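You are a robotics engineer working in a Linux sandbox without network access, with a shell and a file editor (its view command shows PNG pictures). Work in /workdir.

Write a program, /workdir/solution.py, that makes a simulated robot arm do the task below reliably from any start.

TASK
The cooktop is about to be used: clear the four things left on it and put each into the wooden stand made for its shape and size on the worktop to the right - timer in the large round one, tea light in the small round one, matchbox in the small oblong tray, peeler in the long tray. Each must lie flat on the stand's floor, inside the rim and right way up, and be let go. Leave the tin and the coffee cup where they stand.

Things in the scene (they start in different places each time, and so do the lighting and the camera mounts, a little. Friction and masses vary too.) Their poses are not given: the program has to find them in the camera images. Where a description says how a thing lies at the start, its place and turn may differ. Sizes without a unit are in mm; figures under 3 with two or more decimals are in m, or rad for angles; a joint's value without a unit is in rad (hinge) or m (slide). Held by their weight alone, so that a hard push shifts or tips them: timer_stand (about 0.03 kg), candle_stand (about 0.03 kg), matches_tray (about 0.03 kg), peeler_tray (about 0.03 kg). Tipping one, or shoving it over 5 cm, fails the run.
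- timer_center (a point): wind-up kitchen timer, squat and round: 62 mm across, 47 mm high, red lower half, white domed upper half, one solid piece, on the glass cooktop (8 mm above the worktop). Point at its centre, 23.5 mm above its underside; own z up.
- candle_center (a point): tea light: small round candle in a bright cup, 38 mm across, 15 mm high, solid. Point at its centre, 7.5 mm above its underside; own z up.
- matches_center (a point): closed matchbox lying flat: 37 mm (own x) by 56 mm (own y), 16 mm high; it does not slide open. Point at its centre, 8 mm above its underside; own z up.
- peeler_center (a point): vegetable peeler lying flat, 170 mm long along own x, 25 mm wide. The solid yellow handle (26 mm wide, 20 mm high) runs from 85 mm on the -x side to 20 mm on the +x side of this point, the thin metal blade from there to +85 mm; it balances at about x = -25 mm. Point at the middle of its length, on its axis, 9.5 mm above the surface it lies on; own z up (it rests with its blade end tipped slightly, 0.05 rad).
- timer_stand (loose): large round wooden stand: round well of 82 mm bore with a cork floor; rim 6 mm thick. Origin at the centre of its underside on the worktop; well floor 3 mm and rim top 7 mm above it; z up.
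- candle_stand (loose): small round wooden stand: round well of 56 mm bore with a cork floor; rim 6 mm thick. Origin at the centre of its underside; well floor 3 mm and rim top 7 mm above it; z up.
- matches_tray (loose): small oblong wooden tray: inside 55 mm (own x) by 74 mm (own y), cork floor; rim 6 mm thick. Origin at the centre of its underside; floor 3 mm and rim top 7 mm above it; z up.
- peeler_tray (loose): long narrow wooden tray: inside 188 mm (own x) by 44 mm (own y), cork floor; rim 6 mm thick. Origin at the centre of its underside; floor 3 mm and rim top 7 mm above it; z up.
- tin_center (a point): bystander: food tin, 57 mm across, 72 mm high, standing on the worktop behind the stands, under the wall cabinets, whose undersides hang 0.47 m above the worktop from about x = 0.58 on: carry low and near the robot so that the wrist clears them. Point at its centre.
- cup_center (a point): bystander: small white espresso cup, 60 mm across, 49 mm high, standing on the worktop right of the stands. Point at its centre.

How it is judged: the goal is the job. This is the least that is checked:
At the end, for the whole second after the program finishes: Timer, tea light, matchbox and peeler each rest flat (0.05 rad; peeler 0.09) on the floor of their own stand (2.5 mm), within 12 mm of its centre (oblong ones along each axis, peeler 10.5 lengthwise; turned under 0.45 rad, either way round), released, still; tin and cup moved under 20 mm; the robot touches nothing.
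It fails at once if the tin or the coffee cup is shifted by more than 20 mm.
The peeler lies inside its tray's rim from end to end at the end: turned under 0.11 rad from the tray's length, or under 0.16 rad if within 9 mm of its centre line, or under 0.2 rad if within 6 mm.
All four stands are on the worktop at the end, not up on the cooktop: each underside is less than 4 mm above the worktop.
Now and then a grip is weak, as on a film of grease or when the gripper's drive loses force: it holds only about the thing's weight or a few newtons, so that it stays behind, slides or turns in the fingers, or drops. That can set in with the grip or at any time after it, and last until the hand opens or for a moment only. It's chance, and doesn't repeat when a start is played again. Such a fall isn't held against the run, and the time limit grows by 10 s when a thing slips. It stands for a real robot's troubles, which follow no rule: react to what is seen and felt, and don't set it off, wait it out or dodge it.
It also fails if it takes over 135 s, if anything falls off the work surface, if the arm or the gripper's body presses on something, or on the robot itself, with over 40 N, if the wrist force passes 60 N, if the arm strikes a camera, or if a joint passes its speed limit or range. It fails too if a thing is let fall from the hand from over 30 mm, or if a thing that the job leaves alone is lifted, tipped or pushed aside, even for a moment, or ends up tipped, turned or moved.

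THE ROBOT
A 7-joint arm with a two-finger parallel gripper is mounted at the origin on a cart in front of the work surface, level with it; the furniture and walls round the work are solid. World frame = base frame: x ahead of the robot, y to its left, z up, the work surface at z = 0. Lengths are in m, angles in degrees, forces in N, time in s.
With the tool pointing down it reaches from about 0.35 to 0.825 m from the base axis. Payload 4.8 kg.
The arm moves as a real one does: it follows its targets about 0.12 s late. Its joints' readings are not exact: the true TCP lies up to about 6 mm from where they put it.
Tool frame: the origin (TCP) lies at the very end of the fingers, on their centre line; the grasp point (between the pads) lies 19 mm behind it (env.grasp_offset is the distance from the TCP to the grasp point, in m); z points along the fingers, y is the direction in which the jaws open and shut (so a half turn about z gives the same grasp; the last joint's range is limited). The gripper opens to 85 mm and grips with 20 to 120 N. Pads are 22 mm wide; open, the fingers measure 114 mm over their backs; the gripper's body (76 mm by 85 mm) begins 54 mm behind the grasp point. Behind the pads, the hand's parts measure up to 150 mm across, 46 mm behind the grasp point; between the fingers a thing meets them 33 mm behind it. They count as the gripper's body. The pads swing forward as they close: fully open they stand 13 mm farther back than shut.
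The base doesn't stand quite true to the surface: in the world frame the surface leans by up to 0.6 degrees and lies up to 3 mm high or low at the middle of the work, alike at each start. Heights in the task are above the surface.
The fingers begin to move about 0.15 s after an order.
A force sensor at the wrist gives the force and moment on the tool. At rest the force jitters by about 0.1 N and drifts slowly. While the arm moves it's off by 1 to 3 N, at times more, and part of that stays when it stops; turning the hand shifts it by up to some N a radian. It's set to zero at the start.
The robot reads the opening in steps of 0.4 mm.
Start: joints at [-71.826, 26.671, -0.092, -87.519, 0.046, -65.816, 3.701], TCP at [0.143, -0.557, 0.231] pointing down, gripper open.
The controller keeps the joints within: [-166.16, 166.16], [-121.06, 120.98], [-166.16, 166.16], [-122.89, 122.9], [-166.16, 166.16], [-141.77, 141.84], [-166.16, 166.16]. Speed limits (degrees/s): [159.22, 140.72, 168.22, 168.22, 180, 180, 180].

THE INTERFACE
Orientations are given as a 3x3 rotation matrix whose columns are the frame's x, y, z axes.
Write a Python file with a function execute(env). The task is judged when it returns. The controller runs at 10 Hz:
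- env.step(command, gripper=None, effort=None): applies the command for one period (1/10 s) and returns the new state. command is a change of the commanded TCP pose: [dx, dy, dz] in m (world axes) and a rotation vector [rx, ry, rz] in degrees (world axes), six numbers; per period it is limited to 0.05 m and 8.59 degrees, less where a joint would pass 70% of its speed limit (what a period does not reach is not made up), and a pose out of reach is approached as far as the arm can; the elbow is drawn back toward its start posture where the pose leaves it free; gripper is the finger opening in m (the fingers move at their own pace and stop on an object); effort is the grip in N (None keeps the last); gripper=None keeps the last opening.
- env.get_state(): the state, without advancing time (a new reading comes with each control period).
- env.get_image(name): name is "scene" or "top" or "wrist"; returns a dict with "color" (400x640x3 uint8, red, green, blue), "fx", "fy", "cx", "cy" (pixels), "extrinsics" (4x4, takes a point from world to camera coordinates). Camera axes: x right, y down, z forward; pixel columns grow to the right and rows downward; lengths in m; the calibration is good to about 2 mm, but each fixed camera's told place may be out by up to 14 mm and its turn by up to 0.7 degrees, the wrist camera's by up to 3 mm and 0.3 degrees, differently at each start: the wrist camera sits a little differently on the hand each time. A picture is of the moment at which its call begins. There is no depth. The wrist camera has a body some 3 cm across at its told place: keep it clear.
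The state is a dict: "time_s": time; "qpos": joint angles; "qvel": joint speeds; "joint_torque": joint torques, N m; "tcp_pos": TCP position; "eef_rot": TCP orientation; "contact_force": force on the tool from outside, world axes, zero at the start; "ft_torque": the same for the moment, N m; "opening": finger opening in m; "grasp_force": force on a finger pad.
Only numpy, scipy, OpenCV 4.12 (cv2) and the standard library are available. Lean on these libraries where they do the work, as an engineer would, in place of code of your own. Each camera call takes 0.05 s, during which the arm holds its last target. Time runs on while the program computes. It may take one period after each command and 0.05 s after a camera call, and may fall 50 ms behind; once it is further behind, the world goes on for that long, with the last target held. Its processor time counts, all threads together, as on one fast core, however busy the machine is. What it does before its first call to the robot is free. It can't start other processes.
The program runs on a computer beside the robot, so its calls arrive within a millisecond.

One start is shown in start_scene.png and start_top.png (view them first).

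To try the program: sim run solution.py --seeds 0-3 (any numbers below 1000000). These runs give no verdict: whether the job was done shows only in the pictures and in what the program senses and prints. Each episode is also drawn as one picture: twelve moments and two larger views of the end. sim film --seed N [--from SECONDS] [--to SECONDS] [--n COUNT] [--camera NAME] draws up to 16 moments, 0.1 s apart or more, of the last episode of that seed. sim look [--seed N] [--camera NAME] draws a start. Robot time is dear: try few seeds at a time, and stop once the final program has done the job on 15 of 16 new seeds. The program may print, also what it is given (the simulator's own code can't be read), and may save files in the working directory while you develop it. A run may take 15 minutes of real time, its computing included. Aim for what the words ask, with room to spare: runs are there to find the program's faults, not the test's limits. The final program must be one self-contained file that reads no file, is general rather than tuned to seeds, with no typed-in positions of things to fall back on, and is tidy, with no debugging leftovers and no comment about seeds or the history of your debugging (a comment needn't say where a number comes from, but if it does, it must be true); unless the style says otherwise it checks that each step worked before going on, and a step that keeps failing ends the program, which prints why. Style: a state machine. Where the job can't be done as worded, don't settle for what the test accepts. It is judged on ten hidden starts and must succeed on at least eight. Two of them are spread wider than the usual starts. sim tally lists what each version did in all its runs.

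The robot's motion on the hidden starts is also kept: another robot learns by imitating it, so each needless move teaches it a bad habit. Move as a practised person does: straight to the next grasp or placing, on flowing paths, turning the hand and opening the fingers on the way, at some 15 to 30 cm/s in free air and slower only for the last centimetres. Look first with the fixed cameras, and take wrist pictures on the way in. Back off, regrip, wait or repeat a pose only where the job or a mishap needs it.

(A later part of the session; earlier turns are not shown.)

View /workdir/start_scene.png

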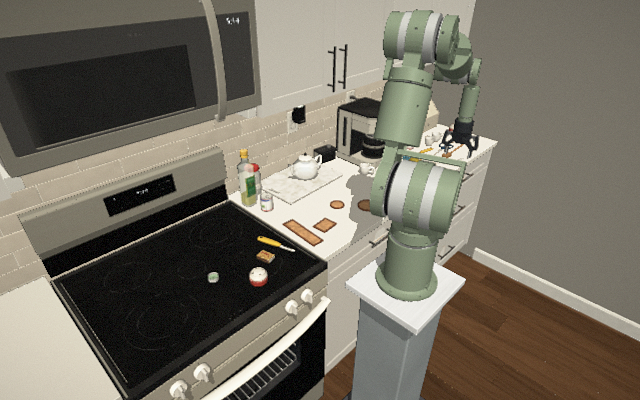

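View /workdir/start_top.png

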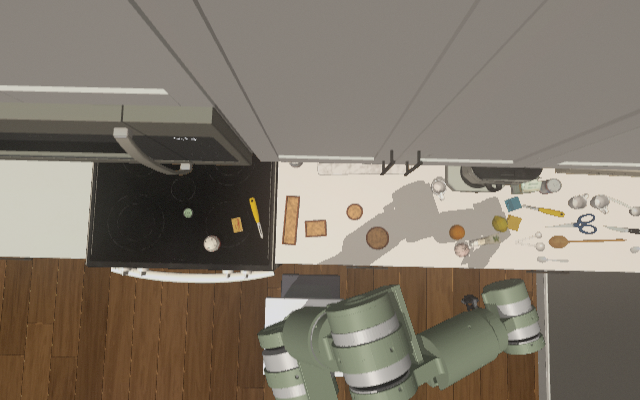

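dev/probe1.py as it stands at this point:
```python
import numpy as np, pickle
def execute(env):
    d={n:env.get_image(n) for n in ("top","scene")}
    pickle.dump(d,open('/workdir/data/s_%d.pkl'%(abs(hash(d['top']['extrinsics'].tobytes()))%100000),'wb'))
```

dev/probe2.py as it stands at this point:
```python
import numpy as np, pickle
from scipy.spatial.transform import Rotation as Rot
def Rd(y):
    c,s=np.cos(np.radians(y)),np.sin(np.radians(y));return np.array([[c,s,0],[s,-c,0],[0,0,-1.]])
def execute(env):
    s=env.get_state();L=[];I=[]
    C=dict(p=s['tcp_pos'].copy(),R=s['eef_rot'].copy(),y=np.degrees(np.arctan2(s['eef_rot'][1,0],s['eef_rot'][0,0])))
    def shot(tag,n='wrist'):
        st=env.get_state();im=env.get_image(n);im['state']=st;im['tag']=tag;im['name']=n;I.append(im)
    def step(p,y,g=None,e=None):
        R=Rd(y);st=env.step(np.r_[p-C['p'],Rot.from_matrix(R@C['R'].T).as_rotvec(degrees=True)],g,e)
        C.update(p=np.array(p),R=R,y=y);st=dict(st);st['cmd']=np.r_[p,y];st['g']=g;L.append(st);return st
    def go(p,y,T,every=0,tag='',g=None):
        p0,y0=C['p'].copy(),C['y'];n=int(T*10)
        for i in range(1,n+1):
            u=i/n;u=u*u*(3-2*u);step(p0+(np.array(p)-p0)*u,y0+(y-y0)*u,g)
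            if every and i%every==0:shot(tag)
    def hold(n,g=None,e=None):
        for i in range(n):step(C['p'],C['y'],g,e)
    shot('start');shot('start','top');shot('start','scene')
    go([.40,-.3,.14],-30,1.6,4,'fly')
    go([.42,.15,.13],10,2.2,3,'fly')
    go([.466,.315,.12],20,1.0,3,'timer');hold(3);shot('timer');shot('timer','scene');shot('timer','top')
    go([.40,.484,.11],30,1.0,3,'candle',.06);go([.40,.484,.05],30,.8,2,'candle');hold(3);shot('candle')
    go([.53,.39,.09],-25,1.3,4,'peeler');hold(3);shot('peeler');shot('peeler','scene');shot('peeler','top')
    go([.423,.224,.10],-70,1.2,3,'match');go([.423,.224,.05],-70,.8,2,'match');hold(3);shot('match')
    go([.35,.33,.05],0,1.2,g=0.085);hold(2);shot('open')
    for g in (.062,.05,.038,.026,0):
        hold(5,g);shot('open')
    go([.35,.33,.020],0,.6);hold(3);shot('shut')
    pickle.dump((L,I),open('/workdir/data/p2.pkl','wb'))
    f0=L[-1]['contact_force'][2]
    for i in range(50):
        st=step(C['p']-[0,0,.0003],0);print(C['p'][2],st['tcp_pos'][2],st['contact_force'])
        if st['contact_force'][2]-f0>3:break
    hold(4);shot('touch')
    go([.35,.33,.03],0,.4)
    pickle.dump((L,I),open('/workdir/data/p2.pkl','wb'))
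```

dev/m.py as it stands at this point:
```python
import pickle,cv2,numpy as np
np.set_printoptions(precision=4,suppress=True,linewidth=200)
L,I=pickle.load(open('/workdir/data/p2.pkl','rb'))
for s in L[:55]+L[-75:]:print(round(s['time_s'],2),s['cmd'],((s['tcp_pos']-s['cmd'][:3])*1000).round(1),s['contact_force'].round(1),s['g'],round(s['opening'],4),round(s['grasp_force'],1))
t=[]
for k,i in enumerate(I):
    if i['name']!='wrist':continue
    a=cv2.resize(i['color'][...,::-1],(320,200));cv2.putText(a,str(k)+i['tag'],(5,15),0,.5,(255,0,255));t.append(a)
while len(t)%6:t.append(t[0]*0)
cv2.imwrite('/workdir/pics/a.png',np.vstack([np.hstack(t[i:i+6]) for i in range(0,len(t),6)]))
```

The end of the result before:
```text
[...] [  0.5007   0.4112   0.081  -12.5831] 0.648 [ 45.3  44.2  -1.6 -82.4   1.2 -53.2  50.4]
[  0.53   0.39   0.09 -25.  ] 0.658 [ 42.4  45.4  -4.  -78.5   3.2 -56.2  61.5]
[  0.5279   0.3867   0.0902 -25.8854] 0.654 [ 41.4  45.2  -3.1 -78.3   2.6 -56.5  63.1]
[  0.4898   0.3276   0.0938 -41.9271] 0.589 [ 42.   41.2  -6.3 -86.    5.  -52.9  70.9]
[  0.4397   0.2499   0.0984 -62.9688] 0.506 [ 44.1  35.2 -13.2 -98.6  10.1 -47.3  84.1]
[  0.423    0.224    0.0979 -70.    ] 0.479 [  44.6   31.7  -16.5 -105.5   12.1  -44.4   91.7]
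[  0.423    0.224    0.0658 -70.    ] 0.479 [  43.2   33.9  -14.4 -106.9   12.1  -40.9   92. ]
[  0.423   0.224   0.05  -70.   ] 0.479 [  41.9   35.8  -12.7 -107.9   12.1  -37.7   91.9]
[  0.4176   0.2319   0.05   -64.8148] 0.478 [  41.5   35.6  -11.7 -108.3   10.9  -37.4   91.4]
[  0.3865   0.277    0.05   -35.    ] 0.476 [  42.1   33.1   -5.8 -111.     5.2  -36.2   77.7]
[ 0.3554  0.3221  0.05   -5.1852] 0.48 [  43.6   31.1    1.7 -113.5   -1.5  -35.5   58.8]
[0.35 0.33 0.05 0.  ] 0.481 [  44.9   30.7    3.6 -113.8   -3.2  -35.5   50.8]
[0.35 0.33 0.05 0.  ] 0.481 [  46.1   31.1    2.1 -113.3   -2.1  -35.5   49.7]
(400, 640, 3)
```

```bash
cd /workdir; mkdir -p data/st; cat > dev/probe1.py <<'E'
import numpy as np, pickle
def execute(env):
    d={n:env.get_image(n) for n in ("top","scene","wrist")};d['state']=env.get_state()
    k=int(abs(d['top']['extrinsics'][0,3])*1e7)
    pickle.dump(d,open('/workdir/data/st/%d.pkl'%k,'wb'));print(k)
E
sim run dev/probe1.py --seeds 0-29 > data/st.log; grep -v -e peaks -e printed data/st.log | paste - - | head -40
python3 - <<'E'
s=open('/workdir/dev/probe2.py').read()
a=s.index("    shot('start')")
s=s[:a]+'''    go([.43,-.2,.10],-20,1.8)
    go([.36,-.05,.05],-10,1.0);hold(4)
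    go([.34,0.0,.04],0,.6);hold(4)
    go([.43,.25,.08],20,1.4);hold(2)
    np.set_printoptions(precision=3,suppress=True,linewidth=200)
    for s in L[14:]:print(s['cmd'],(1000*(s['tcp_pos']-s['cmd'][:3])).round(1),s['qpos'].round(1),s['eef_rot'][:2,2])
'''
open('/workdir/dev/probe3.py','w').write(s)
E
sim run dev/probe3.py --seeds 2
```

```text
seed 0: ran (1.45 s)	    309891
seed 1: ran (1.45 s)	    293110
seed 2: ran (1.45 s)	    265815
seed 3: ran (1.45 s)	    482729
seed 4: ran (1.45 s)	    318576
seed 5: ran (1.45 s)	    359992
seed 6: ran (1.45 s)	    737868
seed 7: ran (1.45 s)	    641130
seed 8: ran (1.45 s)	    453596
seed 9: ran (1.45 s)	    302244
seed 10: ran (1.45 s)	    452352
seed 11: ran (1.45 s)	    498989
seed 12: ran (1.45 s)	    545655
seed 13: ran (1.45 s)	    201417
seed 14: ran (1.45 s)	    247582
seed 15: ran (1.45 s)	    315283
seed 16: ran (1.6 s, 0.15 s of it while the program computed)	    514185
seed 17: ran (1.45 s)	    241818
seed 18: ran (1.45 s)	    209113
seed 19: ran (1.45 s)	    291119
seed 20: ran (1.45 s)	    688723
seed 21: ran (1.5 s, 0.05 s of it while the program computed)	    580272
seed 22: ran (1.45 s)	    510935
seed 23: ran (1.45 s)	    821218
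seed 24: ran (1.45 s)	    210488
seed 25: ran (1.45 s)	    774403
seed 26: ran (1.45 s)	    388025
seed 27: ran (1.45 s)	    841857
seed 28: ran (1.45 s)	    439996
seed 29: ran (1.45 s)	    496012
30 run	
seed 2: ran (7.1 s)
  peaks (forces smoothed over 0.04 s; joint_speed as a share of its limit): {'wrist_N': 1.64, 'joint_speed': 0.51}
  printed:
    [  0.409  -0.226   0.11  -24.12 ] [-15.2 -23.1  14.4] [ -34.6   20.6    8.3 -115.4   -4.2  -43.6    3.8] [ 0.011 -0.005]
    [  0.42   -0.212   0.104 -21.907] [-12.1 -17.8  11.7] [ -32.    21.5    8.8 -115.5   -4.7  -42.8    4.2] [ 0.009 -0.003]
    [  0.427  -0.203   0.101 -20.496] [ -9.9 -11.1   8.1] [ -29.9   22.4    9.  -115.5   -5.   -42.2    4.5] [ 0.005 -0.001]
    [  0.43  -0.2    0.1  -20.  ] [-7.4 -3.2  3.9] [ -28.4   23.1    9.  -115.5   -5.2  -41.9    4.5] [0.    0.001]
    [  0.428  -0.196   0.099 -19.72 ] [-1.7 -1.2  2. ] [ -27.5   23.5    8.9 -115.3   -5.2  -41.6    4.5] [-0.002  0.003]
    [  0.423  -0.184   0.095 -18.96 ] [  6.2 -11.5   5. ] [ -26.6   23.7    8.3 -115.3   -5.2  -41.1    4.5] [ 0.003 -0.003]
    [  0.415  -0.168   0.089 -17.84 ] [ 14.1 -22.    8. ] [ -25.2   23.7    7.5 -116.    -5.   -40.     4.5] [ 0.009 -0.007]
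    [  0.405  -0.147   0.082 -16.48 ] [ 14.7 -25.2   7.6] [ -22.9   23.5    6.7 -118.    -4.5  -38.4    4.5] [ 0.005 -0.004]
    [  0.395  -0.125   0.075 -15.   ] [ 14.8 -26.5   8.3] [ -19.4   23.2    5.1 -120.2   -3.5  -36.5    4.5] [ 0.004 -0.002]
    [  0.385  -0.103   0.068 -13.52 ] [ 15.4 -26.2  10.5] [ -13.9   23.2    1.4 -121.8   -0.8  -34.6    2.9] [ 0.008 -0.001]
    [  0.375  -0.082   0.061 -12.16 ] [ 16.1 -24.9  13.2] [  -6.2   24.    -4.8 -122.3    3.9  -33.    -0.2] [ 0.015 -0.   ]
    [  0.367  -0.066   0.055 -11.04 ] [ 15.2 -21.6  12.5] [   1.7   25.8  -11.1 -122.3    9.2  -31.7   -3.8] [ 0.016 -0.001]
    [  0.362  -0.054   0.051 -10.28 ] [ 11.6 -15.1   8.7] [   8.    27.8  -15.7 -122.4   14.1  -30.9   -7. ] [ 0.01  -0.002]
    [  0.36  -0.05   0.05 -10.  ] [ 6.5 -7.2  4.1] [  12.2   29.3  -18.6 -122.4   17.6  -30.5   -9.3] [ 0.004 -0.004]
    [  0.36  -0.05   0.05 -10.  ] [ 3.1 -1.8  1.2] [  14.1   30.1  -19.9 -122.4   19.2  -30.3  -10.4] [ 0.001 -0.005]
    [  0.36  -0.05   0.05 -10.  ] [ 2.2 -0.3  0.6] [  14.4   30.2  -20.1 -122.5   19.7  -30.3  -10.8] [ 0.001 -0.003]
    [  0.36  -0.05   0.05 -10.  ] [1.3 0.3 0.3] [  14.4   30.2  -20.1 -122.6   19.9  -30.2  -10.9] [ 0.001 -0.001]
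    [  0.36  -0.05   0.05 -10.  ] [0.9 0.4 0.5] [  14.3   30.1  -20.1 -122.6   20.   -30.2  -10.9] [ 0.001 -0.   ]
    [ 0.359 -0.046  0.049 -9.259] [ 2.1 -3.7  1.5] [  14.3   30.1  -20.3 -122.7   20.2  -30.2  -11.2] [0.003 0.   ]
    [ 0.355 -0.037  0.047 -7.407] [  5.3 -10.8   4.3] [  15.2   30.1  -21.1 -122.7   21.3  -30.2  -12.5] [0.008 0.002]
    [ 0.35  -0.025  0.045 -5.   ] [  8.1 -14.5   6.8] [  17.7   30.5  -22.8 -122.7   23.6  -30.2  -14.9] [0.013 0.004]
    [ 0.345 -0.013  0.043 -2.593] [  8.8 -15.    7.1] [  21.1   31.5  -24.9 -122.7   26.5  -30.2  -18.1] [0.013 0.005]
    [ 0.341 -0.004  0.041 -0.741] [  7.6 -12.6   5.8] [  24.6   32.7  -27.  -122.7   29.5  -30.2  -21.2] [0.012 0.003]
    [0.34 0.   0.04 0.  ] [ 5.  -7.6  3.6] [  27.3   33.7  -28.5 -122.7   31.8  -30.2  -23.6] [0.01 0.  ]
    [0.34 0.   0.04 0.  ] [ 2.8 -3.1  1.8] [  28.7   34.3  -29.2 -122.7   32.9  -30.2  -24.7] [ 0.008 -0.002]
    [0.34 0.   0.04 0.  ] [ 2.3 -1.7  1.2] [  29.    34.5  -29.3 -122.7   33.2  -30.2  -25.1] [ 0.007 -0.002]
    [0.34 0.   0.04 0.  ] [ 1.9 -1.3  1.2] [  29.    34.5  -29.3 -122.7   33.2  -30.3  -25.2] [ 0.006 -0.   ]
    [0.34 0.   0.04 0.  ] [ 1.4 -1.   1.2] [  29.    34.5  -29.3 -122.7   33.3  -30.3  -25.2] [0.005 0.   ]
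    [0.341 0.004 0.041 0.292] [-0.4 -4.1  0.6] [  29.    34.5  -29.3 -122.7   33.3  -30.4  -25.2] [0.004 0.001]
    [0.345 0.014 0.042 1.108] [ -5.4 -10.7  -0.7] [  29.7   34.5  -29.4 -122.7   33.3  -30.7  -24.7] [0.    0.002]
    [0.351 0.03  0.045 2.362] [-12.  -16.5  -2.6] [  31.3   34.5  -29.6 -122.5   33.3  -31.2  -23.5] [-0.005  0.004]
    [0.358 0.05  0.048 3.965] [-13.9 -21.4  -3.6] [  33.7   34.7  -29.7 -121.6   32.8  -32.   -21.8] [-0.005  0.004]
    [0.366 0.073 0.052 5.831] [-14.8 -25.3  -4.3] [  36.6   34.9  -29.9 -120.2   32.1  -33.   -19.7] [-0.005  0.004]
    [0.375 0.098 0.056 7.872] [-15.8 -28.1  -4.8] [  39.7   35.3  -30.  -118.5   31.3  -34.3  -17.5] [-0.005  0.004]
    [ 0.385  0.125  0.06  10.   ] [-16.3 -30.1  -5. ] [  42.7   35.7  -30.  -116.4   30.5  -35.8  -15.2] [-0.005  0.004]
    [ 0.395  0.152  0.064 12.128] [-15.9 -32.1  -4.5] [  45.4   36.3  -30.  -114.1   29.5  -37.4  -13. ] [-0.004  0.002]
    [ 0.404  0.177  0.068 14.169] [-15.  -32.6  -4.1] [  47.6   36.9  -29.7 -111.5   28.4  -39.   -10.9] [-0.003  0.001]
    [ 0.412  0.2    0.072 16.035] [-14.1 -30.4  -4.2] [  49.4   37.5  -29.  -109.    27.1  -40.6   -9. ] [-0.003  0.   ]
    [ 0.419  0.22   0.075 17.638] [-12.9 -26.9  -4.1] [  50.5   38.1  -28.  -106.5   25.8  -42.    -7.3] [-0.004 -0.   ]
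    [ 0.425  0.236  0.078 18.892] [-11.  -22.3  -3.5] [  51.1   38.4  -26.8 -104.4   24.4  -43.2   -5.8] [-0.004 -0.   ]
    [ 0.429  0.246  0.079 19.708] [ -8.4 -16.2  -2.5] [  51.4   38.7  -25.7 -102.7   23.   -44.1   -4.5] [-0.003 -0.   ]
    [ 0.43  0.25  0.08 20.  ] [-4.4 -7.6 -1. ] [  51.4   38.7  -24.6 -101.4   21.8  -44.6   -3.5] [-0.001  0.   ]
    [ 0.43  0.25  0.08 20.  ] [-2.7 -0.5 -0.9] [  51.4   38.7  -23.7 -100.9   20.9  -44.8   -2.8] [-0.001 -0.001]
    [ 0.43  0.25  0.08 20.  ] [-2.5  0.1 -2. ] [  51.    38.7  -23.  -100.9   20.2  -44.8   -2.2] [-0.003 -0.003]
seed 2 drawn, picture: /workdir/pics/film_35_2.png
1 run
```

```bash
cd /workdir; cat > dev/part1.py <<'E'
"""Clear the cooktop: put timer, tea light, matchbox and peeler into their stands.

The top camera gives the rough layout.  Outline models are then fitted to wrist pictures
taken on the way, which gives each pose relative to the hand.  A state machine
(survey, choose, reach, grip, carry, set down, release, search, leave) does the job.
Lengths are in m and angles in rad.
"""
import cv2
import numpy as np
from scipy.ndimage import gaussian_filter1d, maximum_filter1d
from scipy.spatial.transform import Rotation

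cv2.setNumThreads(1)

COOKTOP_Z = 0.008
STAND_FLOOR = 0.003
STAND_RIM = 0.007
RIM_WIDTH = 0.006
MAX_OPENING = 0.085
UP = np.array([0.0, 0.0, 1.0])


# ---------------------------------------------------------------- geometry

def wrap(angle, period=2 * np.pi):
    return (angle + period / 2) % period - period / 2


def turn(yaw):
    c, s = np.cos(yaw), np.sin(yaw)
    return np.array([[c, -s, 0.0], [s, c, 0.0], [0.0, 0.0, 1.0]])


def tool_down(yaw):
    return turn(yaw) * [1.0, -1.0, -1.0]


def heading(rot):
    return np.arctan2(rot[1, 0], rot[0, 0])


def pose_of(pos, rot):
    pose = np.eye(4)
    pose[:3, :3], pose[:3, 3] = rot, pos
    return pose


def apply(pose, points):
    return points @ pose[:3, :3].T + pose[:3, 3]


def tilt_of(pose):
    return np.arccos(np.clip(pose[2, 2], -1.0, 1.0))


def box(xs, ys, zs):
    return np.array([[x, y, z] for x in xs for y in ys for z in zs])


# ---------------------------------------------------------------- shape models

def circle(radius, count=48):
    """Points and outward normals of a circle."""
    a = np.arange(count) * 2 * np.pi / count
    normals = np.c_[np.cos(a), np.sin(a), np.zeros(count)]
    return radius * normals, normals


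def rectangle(size_x, size_y, spacing=0.004):
    """Points and outward normals of a rectangle, without its corners."""
    points, normals = [], []
    for k in range(4):
        depth, length = (size_x, size_y) if k % 2 == 0 else (size_y, size_x)
        rot = turn(k * np.pi / 2)
        step = spacing * (1.5 if length > 0.1 else 1.0)
        for t in np.linspace(-length / 2 + 0.003, length / 2 - 0.003, int(length / step)):
            points.append(rot @ [depth / 2, t, 0.0])
            normals.append(rot[:, 0])
    return np.array(points), np.array(normals)


def wall(outline, profile, side=1, polarity=0):
    """An edge seen along a wall whose section is `profile`, a list of (inset, height).

    From any viewpoint the edge is the outermost (side 1) or innermost (side -1) point of
    the section.  Polarity 1 means brighter inside, -1 darker inside, 0 either.
    """
    points, normals = outline
    sections = np.stack([points - inset * normals + z * UP for inset, z in profile], axis=1)
    return sections, normals, side, polarity


class Shape:
    """Visible edges of a solid, and discs (x, y, radius) that cover its footprint."""

    def __init__(self, walls, height=0.0, discs=(), period=None):
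        depth = max(w[0].shape[1] for w in walls)
        self.sections = np.concatenate(
            [np.pad(w[0], ((0, 0), (0, depth - w[0].shape[1]), (0, 0)), "edge") for w in walls])
        self.normals = np.concatenate([w[1] for w in walls])
        self.side = np.concatenate([np.full(len(w[1]), w[2]) for w in walls])
        self.polarity = np.concatenate([np.full(len(w[1]), w[3]) for w in walls])
        self.points = np.unique(self.sections.reshape(-1, 3), axis=0)
        self.height = height
        self.discs = np.array(discs)
        self.period = period    # turn after which it looks the same; None if round


def oblong_discs(size_x, size_y):
    radius = min(size_x, size_y) / 4
    xs, ys = (np.linspace(radius - s / 2, s / 2 - radius, int(np.ceil(s / radius / 2)))
              for s in (size_x, size_y))
    return [(x, y, 1.3 * radius) for x in xs for y in ys]


def stand_shape(*inside):
    outside = [size + 2 * RIM_WIDTH for size in inside]
    if len(inside) == 1:
        inner, outer = circle(inside[0] / 2), circle(outside[0] / 2)
        discs, period = [(0, 0, outside[0] / 2)], None
    else:
        inner, outer = rectangle(*inside), rectangle(*outside)
        discs, period = oblong_discs(*outside), np.pi
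    return Shape([wall(outer, [(0, 0), (0, STAND_RIM)], 1, -1),
                  wall(inner, [(0, STAND_FLOOR), (0, STAND_RIM)], -1, 1)],
                 STAND_RIM, discs, period)


def round_shape(radius, profile):
    return Shape([wall(circle(radius), profile)], profile[-1][1], [(0, 0, radius)])


def matchbox_shape():
    outline = rectangle(0.037, 0.056, 0.003)
    return Shape([wall(outline, [(0, 0.016)]), wall(outline, [(0, 0), (0, 0.016)])],
                 0.016, oblong_discs(0.037, 0.056), np.pi)


def peeler_shape(xs=(-0.082, -0.07, -0.05, -0.03, -0.01, 0.005, 0.018),
                 widths=(0.0105, 0.0125, 0.013, 0.0128, 0.011, 0.0092, 0.0075),
                 flat=0.77, blade=0.0065, butt=-0.085, neck=0.02, tip=0.085, lift=0.0):
    def axis(x):
        return 0.0095 - 0.05 * x

    walls = []
    around = np.linspace(-1.2, 1.2, 9)
    for side in (-1, 1):
        x = np.linspace(xs[0], xs[-1], 24)
        half = np.interp(x, xs, widths)
        sections = np.stack([np.c_[x, side * half * np.cos(a), axis(x) + flat * half * np.sin(a)]
                             for a in around], axis=1)
        normals = np.c_[-np.gradient(half, x), np.full_like(x, side), 0 * x]
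        walls.append((sections, normals / np.linalg.norm(normals, axis=1)[:, None], 1, 0))
        x = np.linspace(0.026, 0.072, 10)
        edge = np.c_[x, np.full_like(x, side * blade), axis(x) + lift]
        walls.append(wall((edge, np.tile([0.0, side, 0.0], (len(x), 1))), [(0, 0)]))
    for x, half, count, profile in ((butt, 0.004, 6, [(0.002, -0.005), (0, 0), (0.002, 0.005)]),
                                    (neck, 0.004, 6, [(0, 0.004)]),
                                    (tip, 0.0005, 3, [(0, lift)])):
        edge = np.c_[np.full(count, x), np.linspace(-half, half, count), np.full(count, axis(x))]
        walls.append(wall((edge, np.tile([np.sign(x), 0.0, 0.0], (count, 1))), profile))
    discs = [(x, 0, 0.014 if x < 0.02 else 0.010) for x in np.linspace(-0.073, 0.077, 11)]
    return Shape(walls, 0.022, discs, 2 * np.pi)


def pads_shape(tip=-0.013, half=0.011):
    """Edges of the fully open pads that the wrist camera sees, in the tool frame."""
    walls = []
    for y in (-MAX_OPENING / 2, MAX_OPENING / 2):
        back = y + np.sign(y) * 0.0055
        for start, end, normal, count in (
                ([half, y, tip - 0.003], [half, y, tip - 0.03], [0, 1, 0], 14),
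                ([-half, y, tip - 0.003], [-half, y, tip - 0.015], [0, 1, 0], 8),
                ([half - 0.003, y, tip], [0.003 - half, y, tip], [0, 1, 0], 10),
                ([half, y + np.sign(y) * 0.001, tip], [half, back, tip], [1, 0, 0], 8)):
            edge = np.linspace(start, end, count)
            along = (edge[-1] - edge[0]) / np.linalg.norm(edge[-1] - edge[0])
            walls.append((edge[:, None], np.tile(along, (count, 1)), 1, 0))
    shape = Shape(walls)
    return shape
E
python3 - <<'E'
import re
s=open('/workdir/dev/part1.py').read()
# edges carry their tangent; the normal follows from it
s=s.replace("""    return sections, normals, side, polarity
""","""    return sections, np.cross(UP, normals), side, polarity
""")
s=s.replace("self.normals = np.concatenate","self.tangents = np.concatenate")
s=s.replace("""        walls.append((sections, normals / np.linalg.norm(normals, axis=1)[:, None], 1, 0))""","""        walls.append((sections, np.cross(UP, normals), 1, 0))""")
a=s.index("        for start, end, normal, count in (")
s=s[:a]+'''        for start, end, count in (
                ([half, y, tip - 0.003], [half, y, tip - 0.03], 14),
                ([-half, y, tip - 0.003], [-half, y, tip - 0.015], 8),
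                ([half - 0.003, y, tip], [0.003 - half, y, tip], 10),
                ([half, y + np.sign(y) * 0.001, tip], [half, back, tip], 8)):
            edge = np.linspace(start, end, count)
            walls.append((edge[:, None], np.tile(edge[-1] - edge[0], (count, 1)), 1, 0))
    return Shape(walls)
'''
open('/workdir/dev/part1.py','w').write(s)
E
cat > dev/part2.py <<'E'


# ---------------------------------------------------------------- vision

class View:
    """A picture with its camera model, and a mask of what the hand hides in it."""

    def __init__(self, shot, shift=np.zeros(3)):
        self.color = shot["color"]
        self.image = cv2.GaussianBlur(self.color.astype(np.float32), (3, 3), 0.6)
        self.focal = np.array([shot["fx"], shot["fy"]])
        self.centre = np.array([shot["cx"], shot["cy"]])
        camera = np.linalg.inv(shot["extrinsics"])
        self.rot, self.pos = camera[:3, :3], camera[:3, 3] + shift
        self.hidden = np.ones(self.color.shape[:2], np.uint8)
        self.hidden[3:-3, 3:-3] = 0
        self._field = None

    def project(self, points):
        local = (points - self.pos) @ self.rot
        return local[..., :2] / np.maximum(local[..., 2:], 0.01) * self.focal + self.centre

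    def on_plane(self, pixel, z):
        ray = self.rot @ np.append((pixel - self.centre) / self.focal, 1.0)
        return self.pos + ray * (z - self.pos[2]) / ray[2]

    def silhouette(self, points):
        return cv2.convexHull(np.round(self.project(points)).astype(np.int32))

    def hide(self, points):
        hull = self.silhouette(points)
        cv2.fillConvexPoly(self.hidden, hull, 1)
        cv2.polylines(self.hidden, [hull], True, 1, 7)

    def shows(self, pixels):
        rows, cols = self.hidden.shape
        u, v = np.clip(np.round(pixels), 0, [cols - 1, rows - 1]).astype(int).T
        return self.hidden[v, u] == 0

    def outline(self, shape, pose):
        """The shape's edge points as seen from here: world points, pixels, image normals."""
        sections = apply(pose, shape.sections)
        tangents = shape.tangents @ pose[:3, :3].T
        first = self.project(sections[:, 0])
        along = self.project(sections[:, 0] + 1e-3 * tangents) - first
        rays = sections - self.pos
        outward = np.cross(rays[:, 0], tangents)
        inplane = np.cross(tangents, outward)
        spread = np.einsum("nkc,nc->nk", rays, -outward) / np.einsum("nkc,nc->nk", rays, inplane)
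        points = sections[np.arange(len(first)), np.argmax(-spread * -shape.side[:, None], axis=1)]
        pixels = self.project(points)
        along = self.project(points + 1e-3 * tangents) - pixels
        normals = along[:, ::-1] * [-1, 1] / np.linalg.norm(along, axis=1)[:, None]
        return points, pixels, normals

    def edge_field(self):
        """Half-size picture of edge directions: signed in channels 0-1, unsigned in 2-3."""
        if self._field is None:
            small = cv2.pyrDown(self.image)
            gx, gy = (cv2.Sobel(small, cv2.CV_32F, dx, 1 - dx, scale=0.25) for dx in (1, 0))
            mean = np.full((1, 3), 1 / 3, np.float32)
            level = cv2.transform(small, mean) + 30
            sx, sy = cv2.transform(gx, mean) / level, cv2.transform(gy, mean) / level
            cos2 = cv2.transform(gx * gx - gy * gy, mean) / level ** 2
            sin2 = cv2.transform(2 * gx * gy, mean) / level ** 2
            shown = 1 - self.hidden[::2, ::2]
            signed = shown / (np.hypot(sx, sy) + 0.1)
            unsigned = shown / (np.hypot(cos2, sin2) + 0.02)
            self._field = cv2.merge([sx * signed, sy * signed, cos2 * unsigned, sin2 * unsigned])
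        return self._field


def match(view, shape, pose, reach):
    """Slide the outline over the picture by up to `reach`; return the best score and pose."""
    _, pixels, normals = view.outline(shape, pose)
    nx, ny = normals.T
    free = shape.polarity == 0
    weights = np.c_[-shape.polarity * nx, -shape.polarity * ny,
                    free * (nx * nx - ny * ny), free * 2 * nx * ny].astype(np.float32)
    anchor = pose[:3, 3] + shape.height / 2 * UP
    n = int(reach * view.focal[0] / np.linalg.norm(anchor - view.pos) / 2) + 1
    field = view.edge_field()
    rows, cols = field.shape[:2]
    total = np.zeros((2 * n + 1, 2 * n + 1), np.float32)
    for (u, v), weight in zip(np.round(pixels / 2).astype(int) - n, weights):
        u0, v0, u1, v1 = max(u, 0), max(v, 0), min(u + 2 * n + 1, cols), min(v + 2 * n + 1, rows)
        if u0 < u1 and v0 < v1:
            total[v0 - v:v1 - v, u0 - u:u1 - u] += cv2.transform(field[v0:v1, u0:u1], weight[None])
    offsets = np.arange(-n, n + 1)
    total *= 1 - 0.1 * (offsets[:, None] ** 2 + offsets ** 2) / n ** 2
    _, best, _, corner = cv2.minMaxLoc(total)
    moved = pose.copy()
    moved[:3, 3] += view.on_plane(view.project(anchor) + 2 * (np.array(corner) - n),
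                                  anchor[2]) - anchor
    return best / len(pixels), moved


def find_edges(view, pixels, normals, polarity, window):
    """Distance along each normal to the likeliest edge, and whether there is one."""
    steps = np.arange(-window - 2, window + 3, dtype=np.float32)
    grid = (pixels[:, None] + normals[:, None] * steps[:, None]).astype(np.float32)
    samples = cv2.remap(view.image, grid, None, cv2.INTER_LINEAR, borderMode=cv2.BORDER_REPLICATE)
    change = samples[:, 2:] - samples[:, :-2]
    strength = np.linalg.norm(change, axis=2)
    strength[change.sum(axis=2) * polarity[:, None] > 0] = 0
    before, here, after = strength[:, :-2], strength[:, 1:-1], strength[:, 2:]
    contrast = here / (samples[:, 2:-2].mean(axis=2) + 30)
    peaks = (here >= before) & (here > after) & (contrast > 0.12)
    merit = peaks * np.minimum(contrast, 0.6) * np.exp(-(steps[2:-2] / window) ** 2)
    index = np.arange(len(pixels)), np.argmax(merit, axis=1)
    bend = np.maximum(2 * here[index] - before[index] - after[index], 1e-6)
    return steps[2:-2][index[1]] + 0.5 * (after[index] - before[index]) / bend, peaks[index]


def moved_by(pose, change):
    return pose_of(pose[:3, 3] + change[:3],
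                   Rotation.from_rotvec(change[3:]).as_matrix() @ pose[:3, :3])


def difference(pose, other):
    return np.r_[pose[:3, 3] - other[:3, 3],
                 Rotation.from_matrix(pose[:3, :3] @ other[:3, :3].T).as_rotvec()]


class Fit:
    """Robust fit of a shape's outline to a picture, weighed against a prior pose.

    `seen` is the share of the outline in view, `support` the share of that lying on edges.
    """

    def __init__(self, view, shape, prior, cov, start=None):
        self.pose, self.cov = prior if start is None else start, cov
        self.seen = self.support = 0.0
        prior_info = np.linalg.inv(cov)
        for window in (7, 5, 4, 3, 2, 2):
            points, pixels, normals = view.outline(shape, self.pose)
            shown = view.shows(pixels)
            if shown.sum() < 12:
                self.seen = self.support = 0.0
                return
            points, pixels, normals = points[shown], pixels[shown], normals[shown]
            gaps, found = find_edges(view, pixels, normals, shape.polarity[shown], window)
            slopes = np.stack([((view.project(points + 1e-5 * axis) - pixels) * normals).sum(1)
                               for axis in np.eye(3)], axis=1) / 1e-5
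            jacobian = np.c_[slopes, np.cross(points - self.pose[:3, 3], slopes)]
            pull = prior_info @ difference(prior, self.pose)
            change = np.zeros(6)
            for _ in range(3):
                errors = gaps - jacobian @ change
                weights = found / (1 + (errors / (0.4 * window)) ** 2) ** 2 * 50 / len(shown)
                info = jacobian.T @ (weights[:, None] * jacobian) + prior_info
                change = np.linalg.solve(info, jacobian.T @ (weights * gaps) + pull)
            self.pose = moved_by(self.pose, change)
        self.cov = np.linalg.inv(info)
        self.seen = shown.mean()
        self.support = np.mean(found & (np.abs(gaps - jacobian @ change) < 1.2))
E
python3 - <<'E'
s=open('/workdir/dev/part2.py').read()
a=s.index("        first = self.project(sections[:, 0])");b=s.index("        pixels = self.project(points)\n")
s=s[:a]+'''        rays = sections - self.pos
        outward = np.cross(rays[:, 0], tangents)
        forward = np.cross(tangents, outward)
        spread = np.einsum("nkc,nc->nk", rays, outward) / np.einsum("nkc,nc->nk", rays, forward)
        points = sections[np.arange(len(rays)), np.argmax(spread * shape.side[:, None], axis=1)]
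'''+s[b:]
open('/workdir/dev/part2.py','w').write(s)
E
cat > dev/common.py <<'E'
import pickle,glob,time,re
exec(open('/workdir/dev/part1.py').read()+open('/workdir/dev/part2.py').read())
np.set_printoptions(precision=4,suppress=True,linewidth=200)
KS=re.findall(r'^\s+(\d+)$',open('/workdir/data/st.log').read(),re.M)
def start(i):return pickle.load(open('/workdir/data/st/%s.pkl'%KS[i],'rb'))
def draw(view,shape,pose,z=3,pad=15,size=None):
    _,px,n=view.outline(shape,pose)
    im=cv2.resize(view.color[...,::-1],None,fx=z,fy=z,interpolation=cv2.INTER_CUBIC)
    for p,q,s in zip(px,n,view.shows(px)):
        cv2.circle(im,tuple(((p+.5)*z*16-8).astype(int).tolist()),20,(255,0,255) if s else (255,255,0),-1,cv2.LINE_AA,4)
    if size:
        c=np.clip(px.mean(0),0,[640,400])*z;im=cv2.getRectSubPix(im,(size,size),(int(c[0])+.5,int(c[1])+.5))
    return im
def sheet(t,n,f='/workdir/pics/a.png'):
    t=list(t)
    while len(t)%n:t.append(t[0]*0)
    cv2.imwrite(f,np.vstack([np.hstack(t[i:i+n]) for i in range(0,len(t),n)]))
E
cat > dev/pads.py <<'E'
exec(open('/workdir/dev/common.py').read())
sh=pads_shape();t=[];D=[]
for i in range(30):
    d=start(i);v=View(d['wrist']);H=pose_of(d['state']['tcp_pos'],d['state']['eef_rot'])
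    cov=np.diag([.003]*3+[1e-4]*3)**2
    f=Fit(v,sh,H,cov);f=Fit(v,sh,H,cov,f.pose)
    D.append((np.linalg.inv(H)@f.pose)[:3,3]*1000);print(i,D[-1].round(2),round(f.support,2),np.sqrt(np.diag(f.cov))[:3]*1000)
    if i<6:t.append(draw(v,sh,f.pose)[780:1150,650:1650])
print(np.mean(D,0),np.std(D,0));sheet(t,2)
E
python3 dev/pads.py
```

View /workdir/pics/a.png

```text
0 [ 1.13  0.96 -1.91] 0.42 [0.1134 0.1439 0.3924]
1 [ 0.84 -1.29 -0.31] 0.49 [0.1477 0.1758 0.3706]
2 [-0.45  1.07  0.12] 0.51 [0.1224 0.1642 0.3426]
3 [ 2.02  0.84 -1.04] 0.49 [0.1367 0.1656 0.351 ]
4 [-0.72  0.62  2.17] 0.52 [0.1539 0.2329 0.3774]
5 [0.72 1.26 0.99] 0.52 [0.1427 0.2065 0.3491]
6 [ 2.57  0.87 -3.43] 0.45 [0.1111 0.1383 0.3833]
7 [ 1.9  -0.1  -0.75] 0.5 [0.1405 0.1696 0.3642]
8 [ 0.98 -0.32 -0.77] 0.5 [0.1199 0.1633 0.3443]
9 [ 0.2   0.27 -3.83] 0.49 [0.1051 0.182  0.3123]
10 [-0.53 -0.39 -3.67] 0.52 [0.1358 0.1472 0.3716]
11 [ 0.28  0.67 -0.91] 0.45 [0.1166 0.1468 0.3986]
12 [-0.28  0.33 -1.94] 0.5 [0.1505 0.2078 0.3515]
13 [ 0.21  0.57 -4.39] 0.48 [0.1059 0.1861 0.298 ]
14 [ 1.34  0.65 -1.7 ] 0.42 [0.1127 0.1438 0.3876]
15 [ 2.37 -1.94 -1.58] 0.49 [0.141  0.1714 0.3655]
16 [ 0.29  0.22 -1.55] 0.51 [0.1215 0.1623 0.3447]
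17 [ 0.54  0.16 -1.96] 0.4 [0.1591 0.2344 0.3541]
18 [ 0.07  1.15 -2.08] 0.5 [0.1294 0.164  0.3498]
19 [ 0.87 -0.81 -0.03] 0.52 [0.1179 0.1622 0.355 ]
20 [ 1.93  0.91 -0.87] 0.49 [0.1427 0.1697 0.3587]
21 [ 0.05  0.32 -1.77] 0.61 [0.0948 0.1805 0.3048]
22 [ 1.57  0.32 -0.53] 0.46 [0.114  0.1429 0.3985]
23 [ 1.16  0.99 -2.42] 0.5 [0.1252 0.1609 0.3402]
24 [ 3.56 -0.9  -3.87] 0.57 [0.1209 0.1348 0.424 ]
25 [ 0.69 -1.13 -0.07] 0.49 [0.1523 0.1778 0.3753]
26 [-0.51  0.13 -0.67] 0.49 [0.1302 0.1669 0.3643]
27 [ 0.31  0.8  -2.3 ] 0.48 [0.1072 0.1891 0.3199]
28 [ 2.6  -0.23 -4.38] 0.66 [0.1044 0.1328 0.3829]
29 [ 1.19  0.28 -2.64] 0.48 [0.1131 0.1412 0.3876]
[ 0.8971  0.2091 -1.6039] [1.0437 0.7784 1.5408]
```

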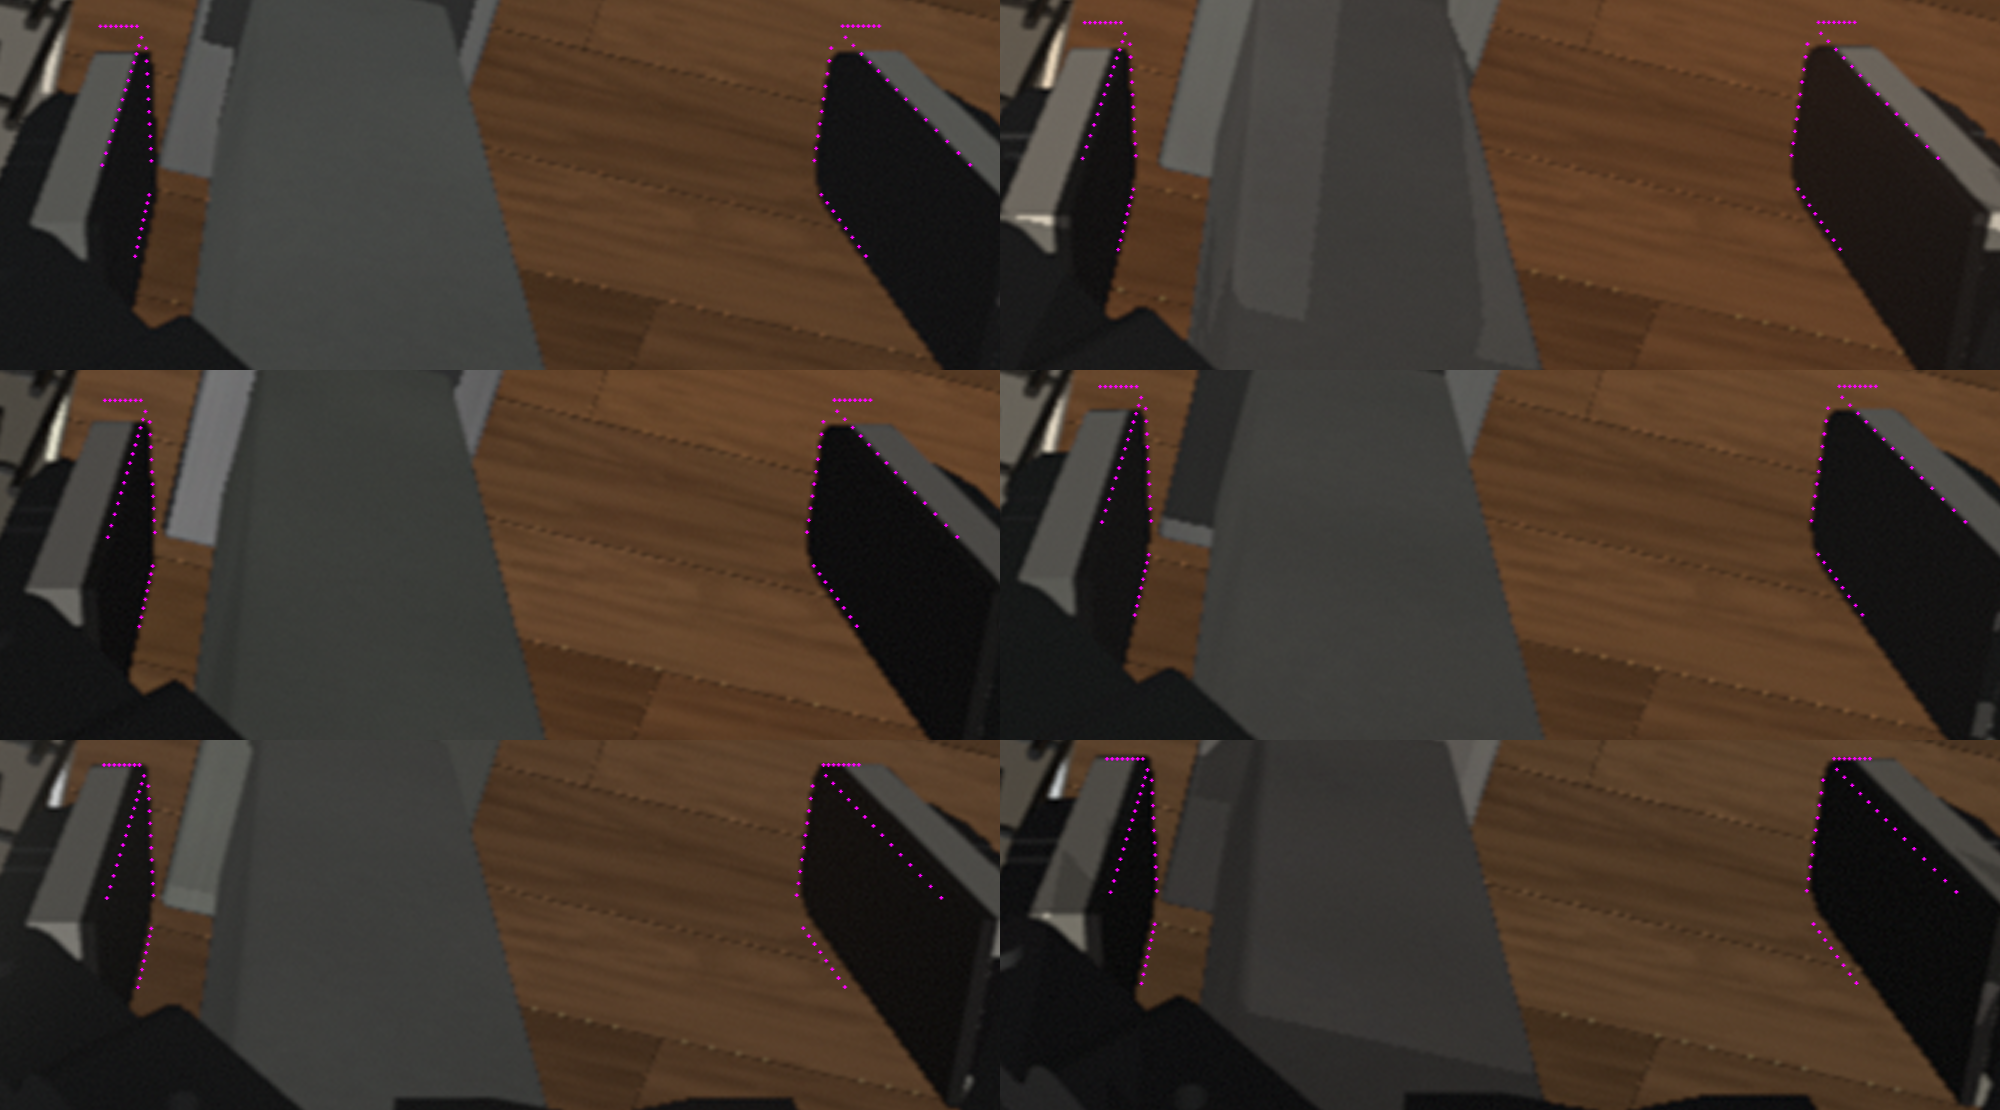

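```bash
cd /workdir; python3 - <<'E'
s=open('/workdir/dev/part1.py').read()
a=s.index("def pads_shape")
s=s[:a]+'''def pads_shape(tip=-0.0135, near=0.0115, far=-0.010, inner=0.0426, crease=0.0432, corner=-0.019):
    """Edges of the fully open pads that the wrist camera sees, in the tool frame."""
    walls = []
    for side in (-1, 1):
        for start, end, count in (
                ([near, crease, -0.022], [near, crease, -0.044], 14),
                ([far, inner, -0.019], [far, inner, -0.030], 8),
                ([0.007, inner, tip], [-0.007, inner, tip], 12),
                ([near, 0.043, corner], [near, 0.048, corner], 8)):
            edge = np.linspace(start, end, count) * [1, side, 1]
            walls.append((edge[:, None], np.tile(edge[-1] - edge[0], (count, 1)), 1, 0))
    return Shape(walls)
'''
open('/workdir/dev/part1.py','w').write(s)
E
cat >> dev/common.py <<'E'
from scipy.optimize import least_squares
def bundle(make,x0,views,poses,dofs,groups=None,reg=None,iters=4,psig=None):
    """params + pose deltas"""
    x=np.array(x0,float);poses=list(poses);nd=len(dofs);groups=groups or list(range(len(views)));P0=list(poses)
    for it in range(iters):
        sh=make(x);obs=[]
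        for v,g in zip(views,groups):
            _,px,n=v.outline(sh,poses[g]);gap,ok=find_edges(v,px,n,sh.polarity,4 if it<2 else 3);ok&=v.shows(px);obs.append((px+n*gap[:,None],n,ok))
        def pp(z,g):
            d=np.zeros(6);d[dofs]=z[len(x)+g*nd:len(x)+(g+1)*nd];return moved_by(poses[g],d)
        def res(z):
            sh=make(z[:len(x)]);r=[];P=[pp(z,g) for g in range(len(poses))]
            for v,g,(t,n,ok) in zip(views,groups,obs):r.append(((v.outline(sh,P[g])[1]-t)*n).sum(1)[ok])
            r.append((z[:len(x)]-x0)/(reg if reg is not None else .002))
            if psig:r.append(np.concatenate([difference(a,b)[dofs] for a,b in zip(P,P0)])/psig)
            return np.concatenate(r)
        o=least_squares(res,np.r_[x,np.zeros(nd*len(poses))],loss='cauchy',f_scale=.7,x_scale=1e-3,max_nfev=8)
        poses=[pp(o.x,g) for g in range(len(poses))];x=o.x[:len(x)]
        print(it,x*1000,np.median(np.abs(o.fun)))
    return x,poses
E
cat > dev/pads.py <<'E'
exec(open('/workdir/dev/common.py').read())
V=[];HH=[]
for i in range(30):
    d=start(i);V.append(View(d['wrist']));HH.append(pose_of(d['state']['tcp_pos'],d['state']['eef_rot']))
x=np.array([-.0135,.0115,-.010,.0426,.0432,-.019]);cov=np.diag([.003]*3+[1e-4]*3)**2
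sh=pads_shape(*x)
P=[Fit(v,sh,H,cov,match(v,sh,H,.005)[1]).pose for v,H in zip(V,HH)]
x,P=bundle(lambda x:pads_shape(*x),x,V[:12],P[:12],[0,1,2],reg=np.array([2,2,2,.01,2,2])*1e-3,iters=3)
sh=pads_shape(*x);D=[];t=[]
for i,(v,H) in enumerate(zip(V,HH)):
    f=Fit(v,sh,H,cov,match(v,sh,H,.005)[1])
    D.append((np.linalg.inv(H)@f.pose)[:3,3]*1000);print(i,D[-1].round(2),round(f.support,2))
    if i<6:t.append(draw(v,sh,f.pose)[780:1150,650:1650])
print(np.mean(D,0),np.std(D,0));sheet(t,2)
E
python3 dev/pads.py
```

View /workdir/pics/a.png

```text
0 [-13.7021  10.9238 -10.8649  42.4677  43.8498 -17.6817] 0.13274955673446567
1 [-13.4874  10.9076 -10.9169  42.5999  43.9998 -17.3886] 0.12713805289839317
2 [-14.3138  11.6618 -10.1614  42.6     44.0027 -18.1893] 0.12357558618152352
0 [-1.74  1.72  0.94] 0.99
1 [-1.35 -1.28  1.09] 1.0
2 [-2.51  1.04  1.67] 0.99
3 [-0.    0.82  0.53] 0.99
4 [0.41 0.77 3.89] 0.99
5 [1.73 1.37 2.76] 0.98
6 [-0.22  1.62 -0.53] 0.99
7 [-0.12 -0.12  0.83] 1.0
8 [-1.   -0.4   0.84] 1.0
9 [-0.19  1.87  0.84] 1.0
10 [-1.99 -1.14  3.09] 1.0
11 [-2.59  1.47  2.35] 1.0
12 [ 0.75  0.48 -0.1 ] 1.0
13 [-0.3   2.13  0.23] 1.0
14 [-1.51  1.41  1.25] 1.0
15 [ 0.28 -1.99 -0.15] 1.0
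16 [-1.74  0.14 -0.08] 1.0
17 [ 1.44  0.13 -0.46] 1.0
18 [-1.92  1.1  -0.39] 1.0
19 [-1.18 -0.88  1.47] 1.0
20 [-0.05  0.86  0.6 ] 1.0
21 [0.73 0.74 0.71] 1.0
22 [-1.25  1.08  2.4 ] 0.99
23 [-0.85  0.93 -0.87] 1.0
24 [ 2.05 -1.52  2.59] 1.0
25 [-1.51 -1.1   1.38] 1.0
26 [-2.59  0.07  0.85] 1.0
27 [-0.08  2.42  2.41] 0.99
28 [ 0.96 -0.62  2.68] 0.99
29 [-1.63  1.02  0.23] 0.99
[-0.5985  0.471   1.1017] [1.2663 1.1369 1.1959]
```

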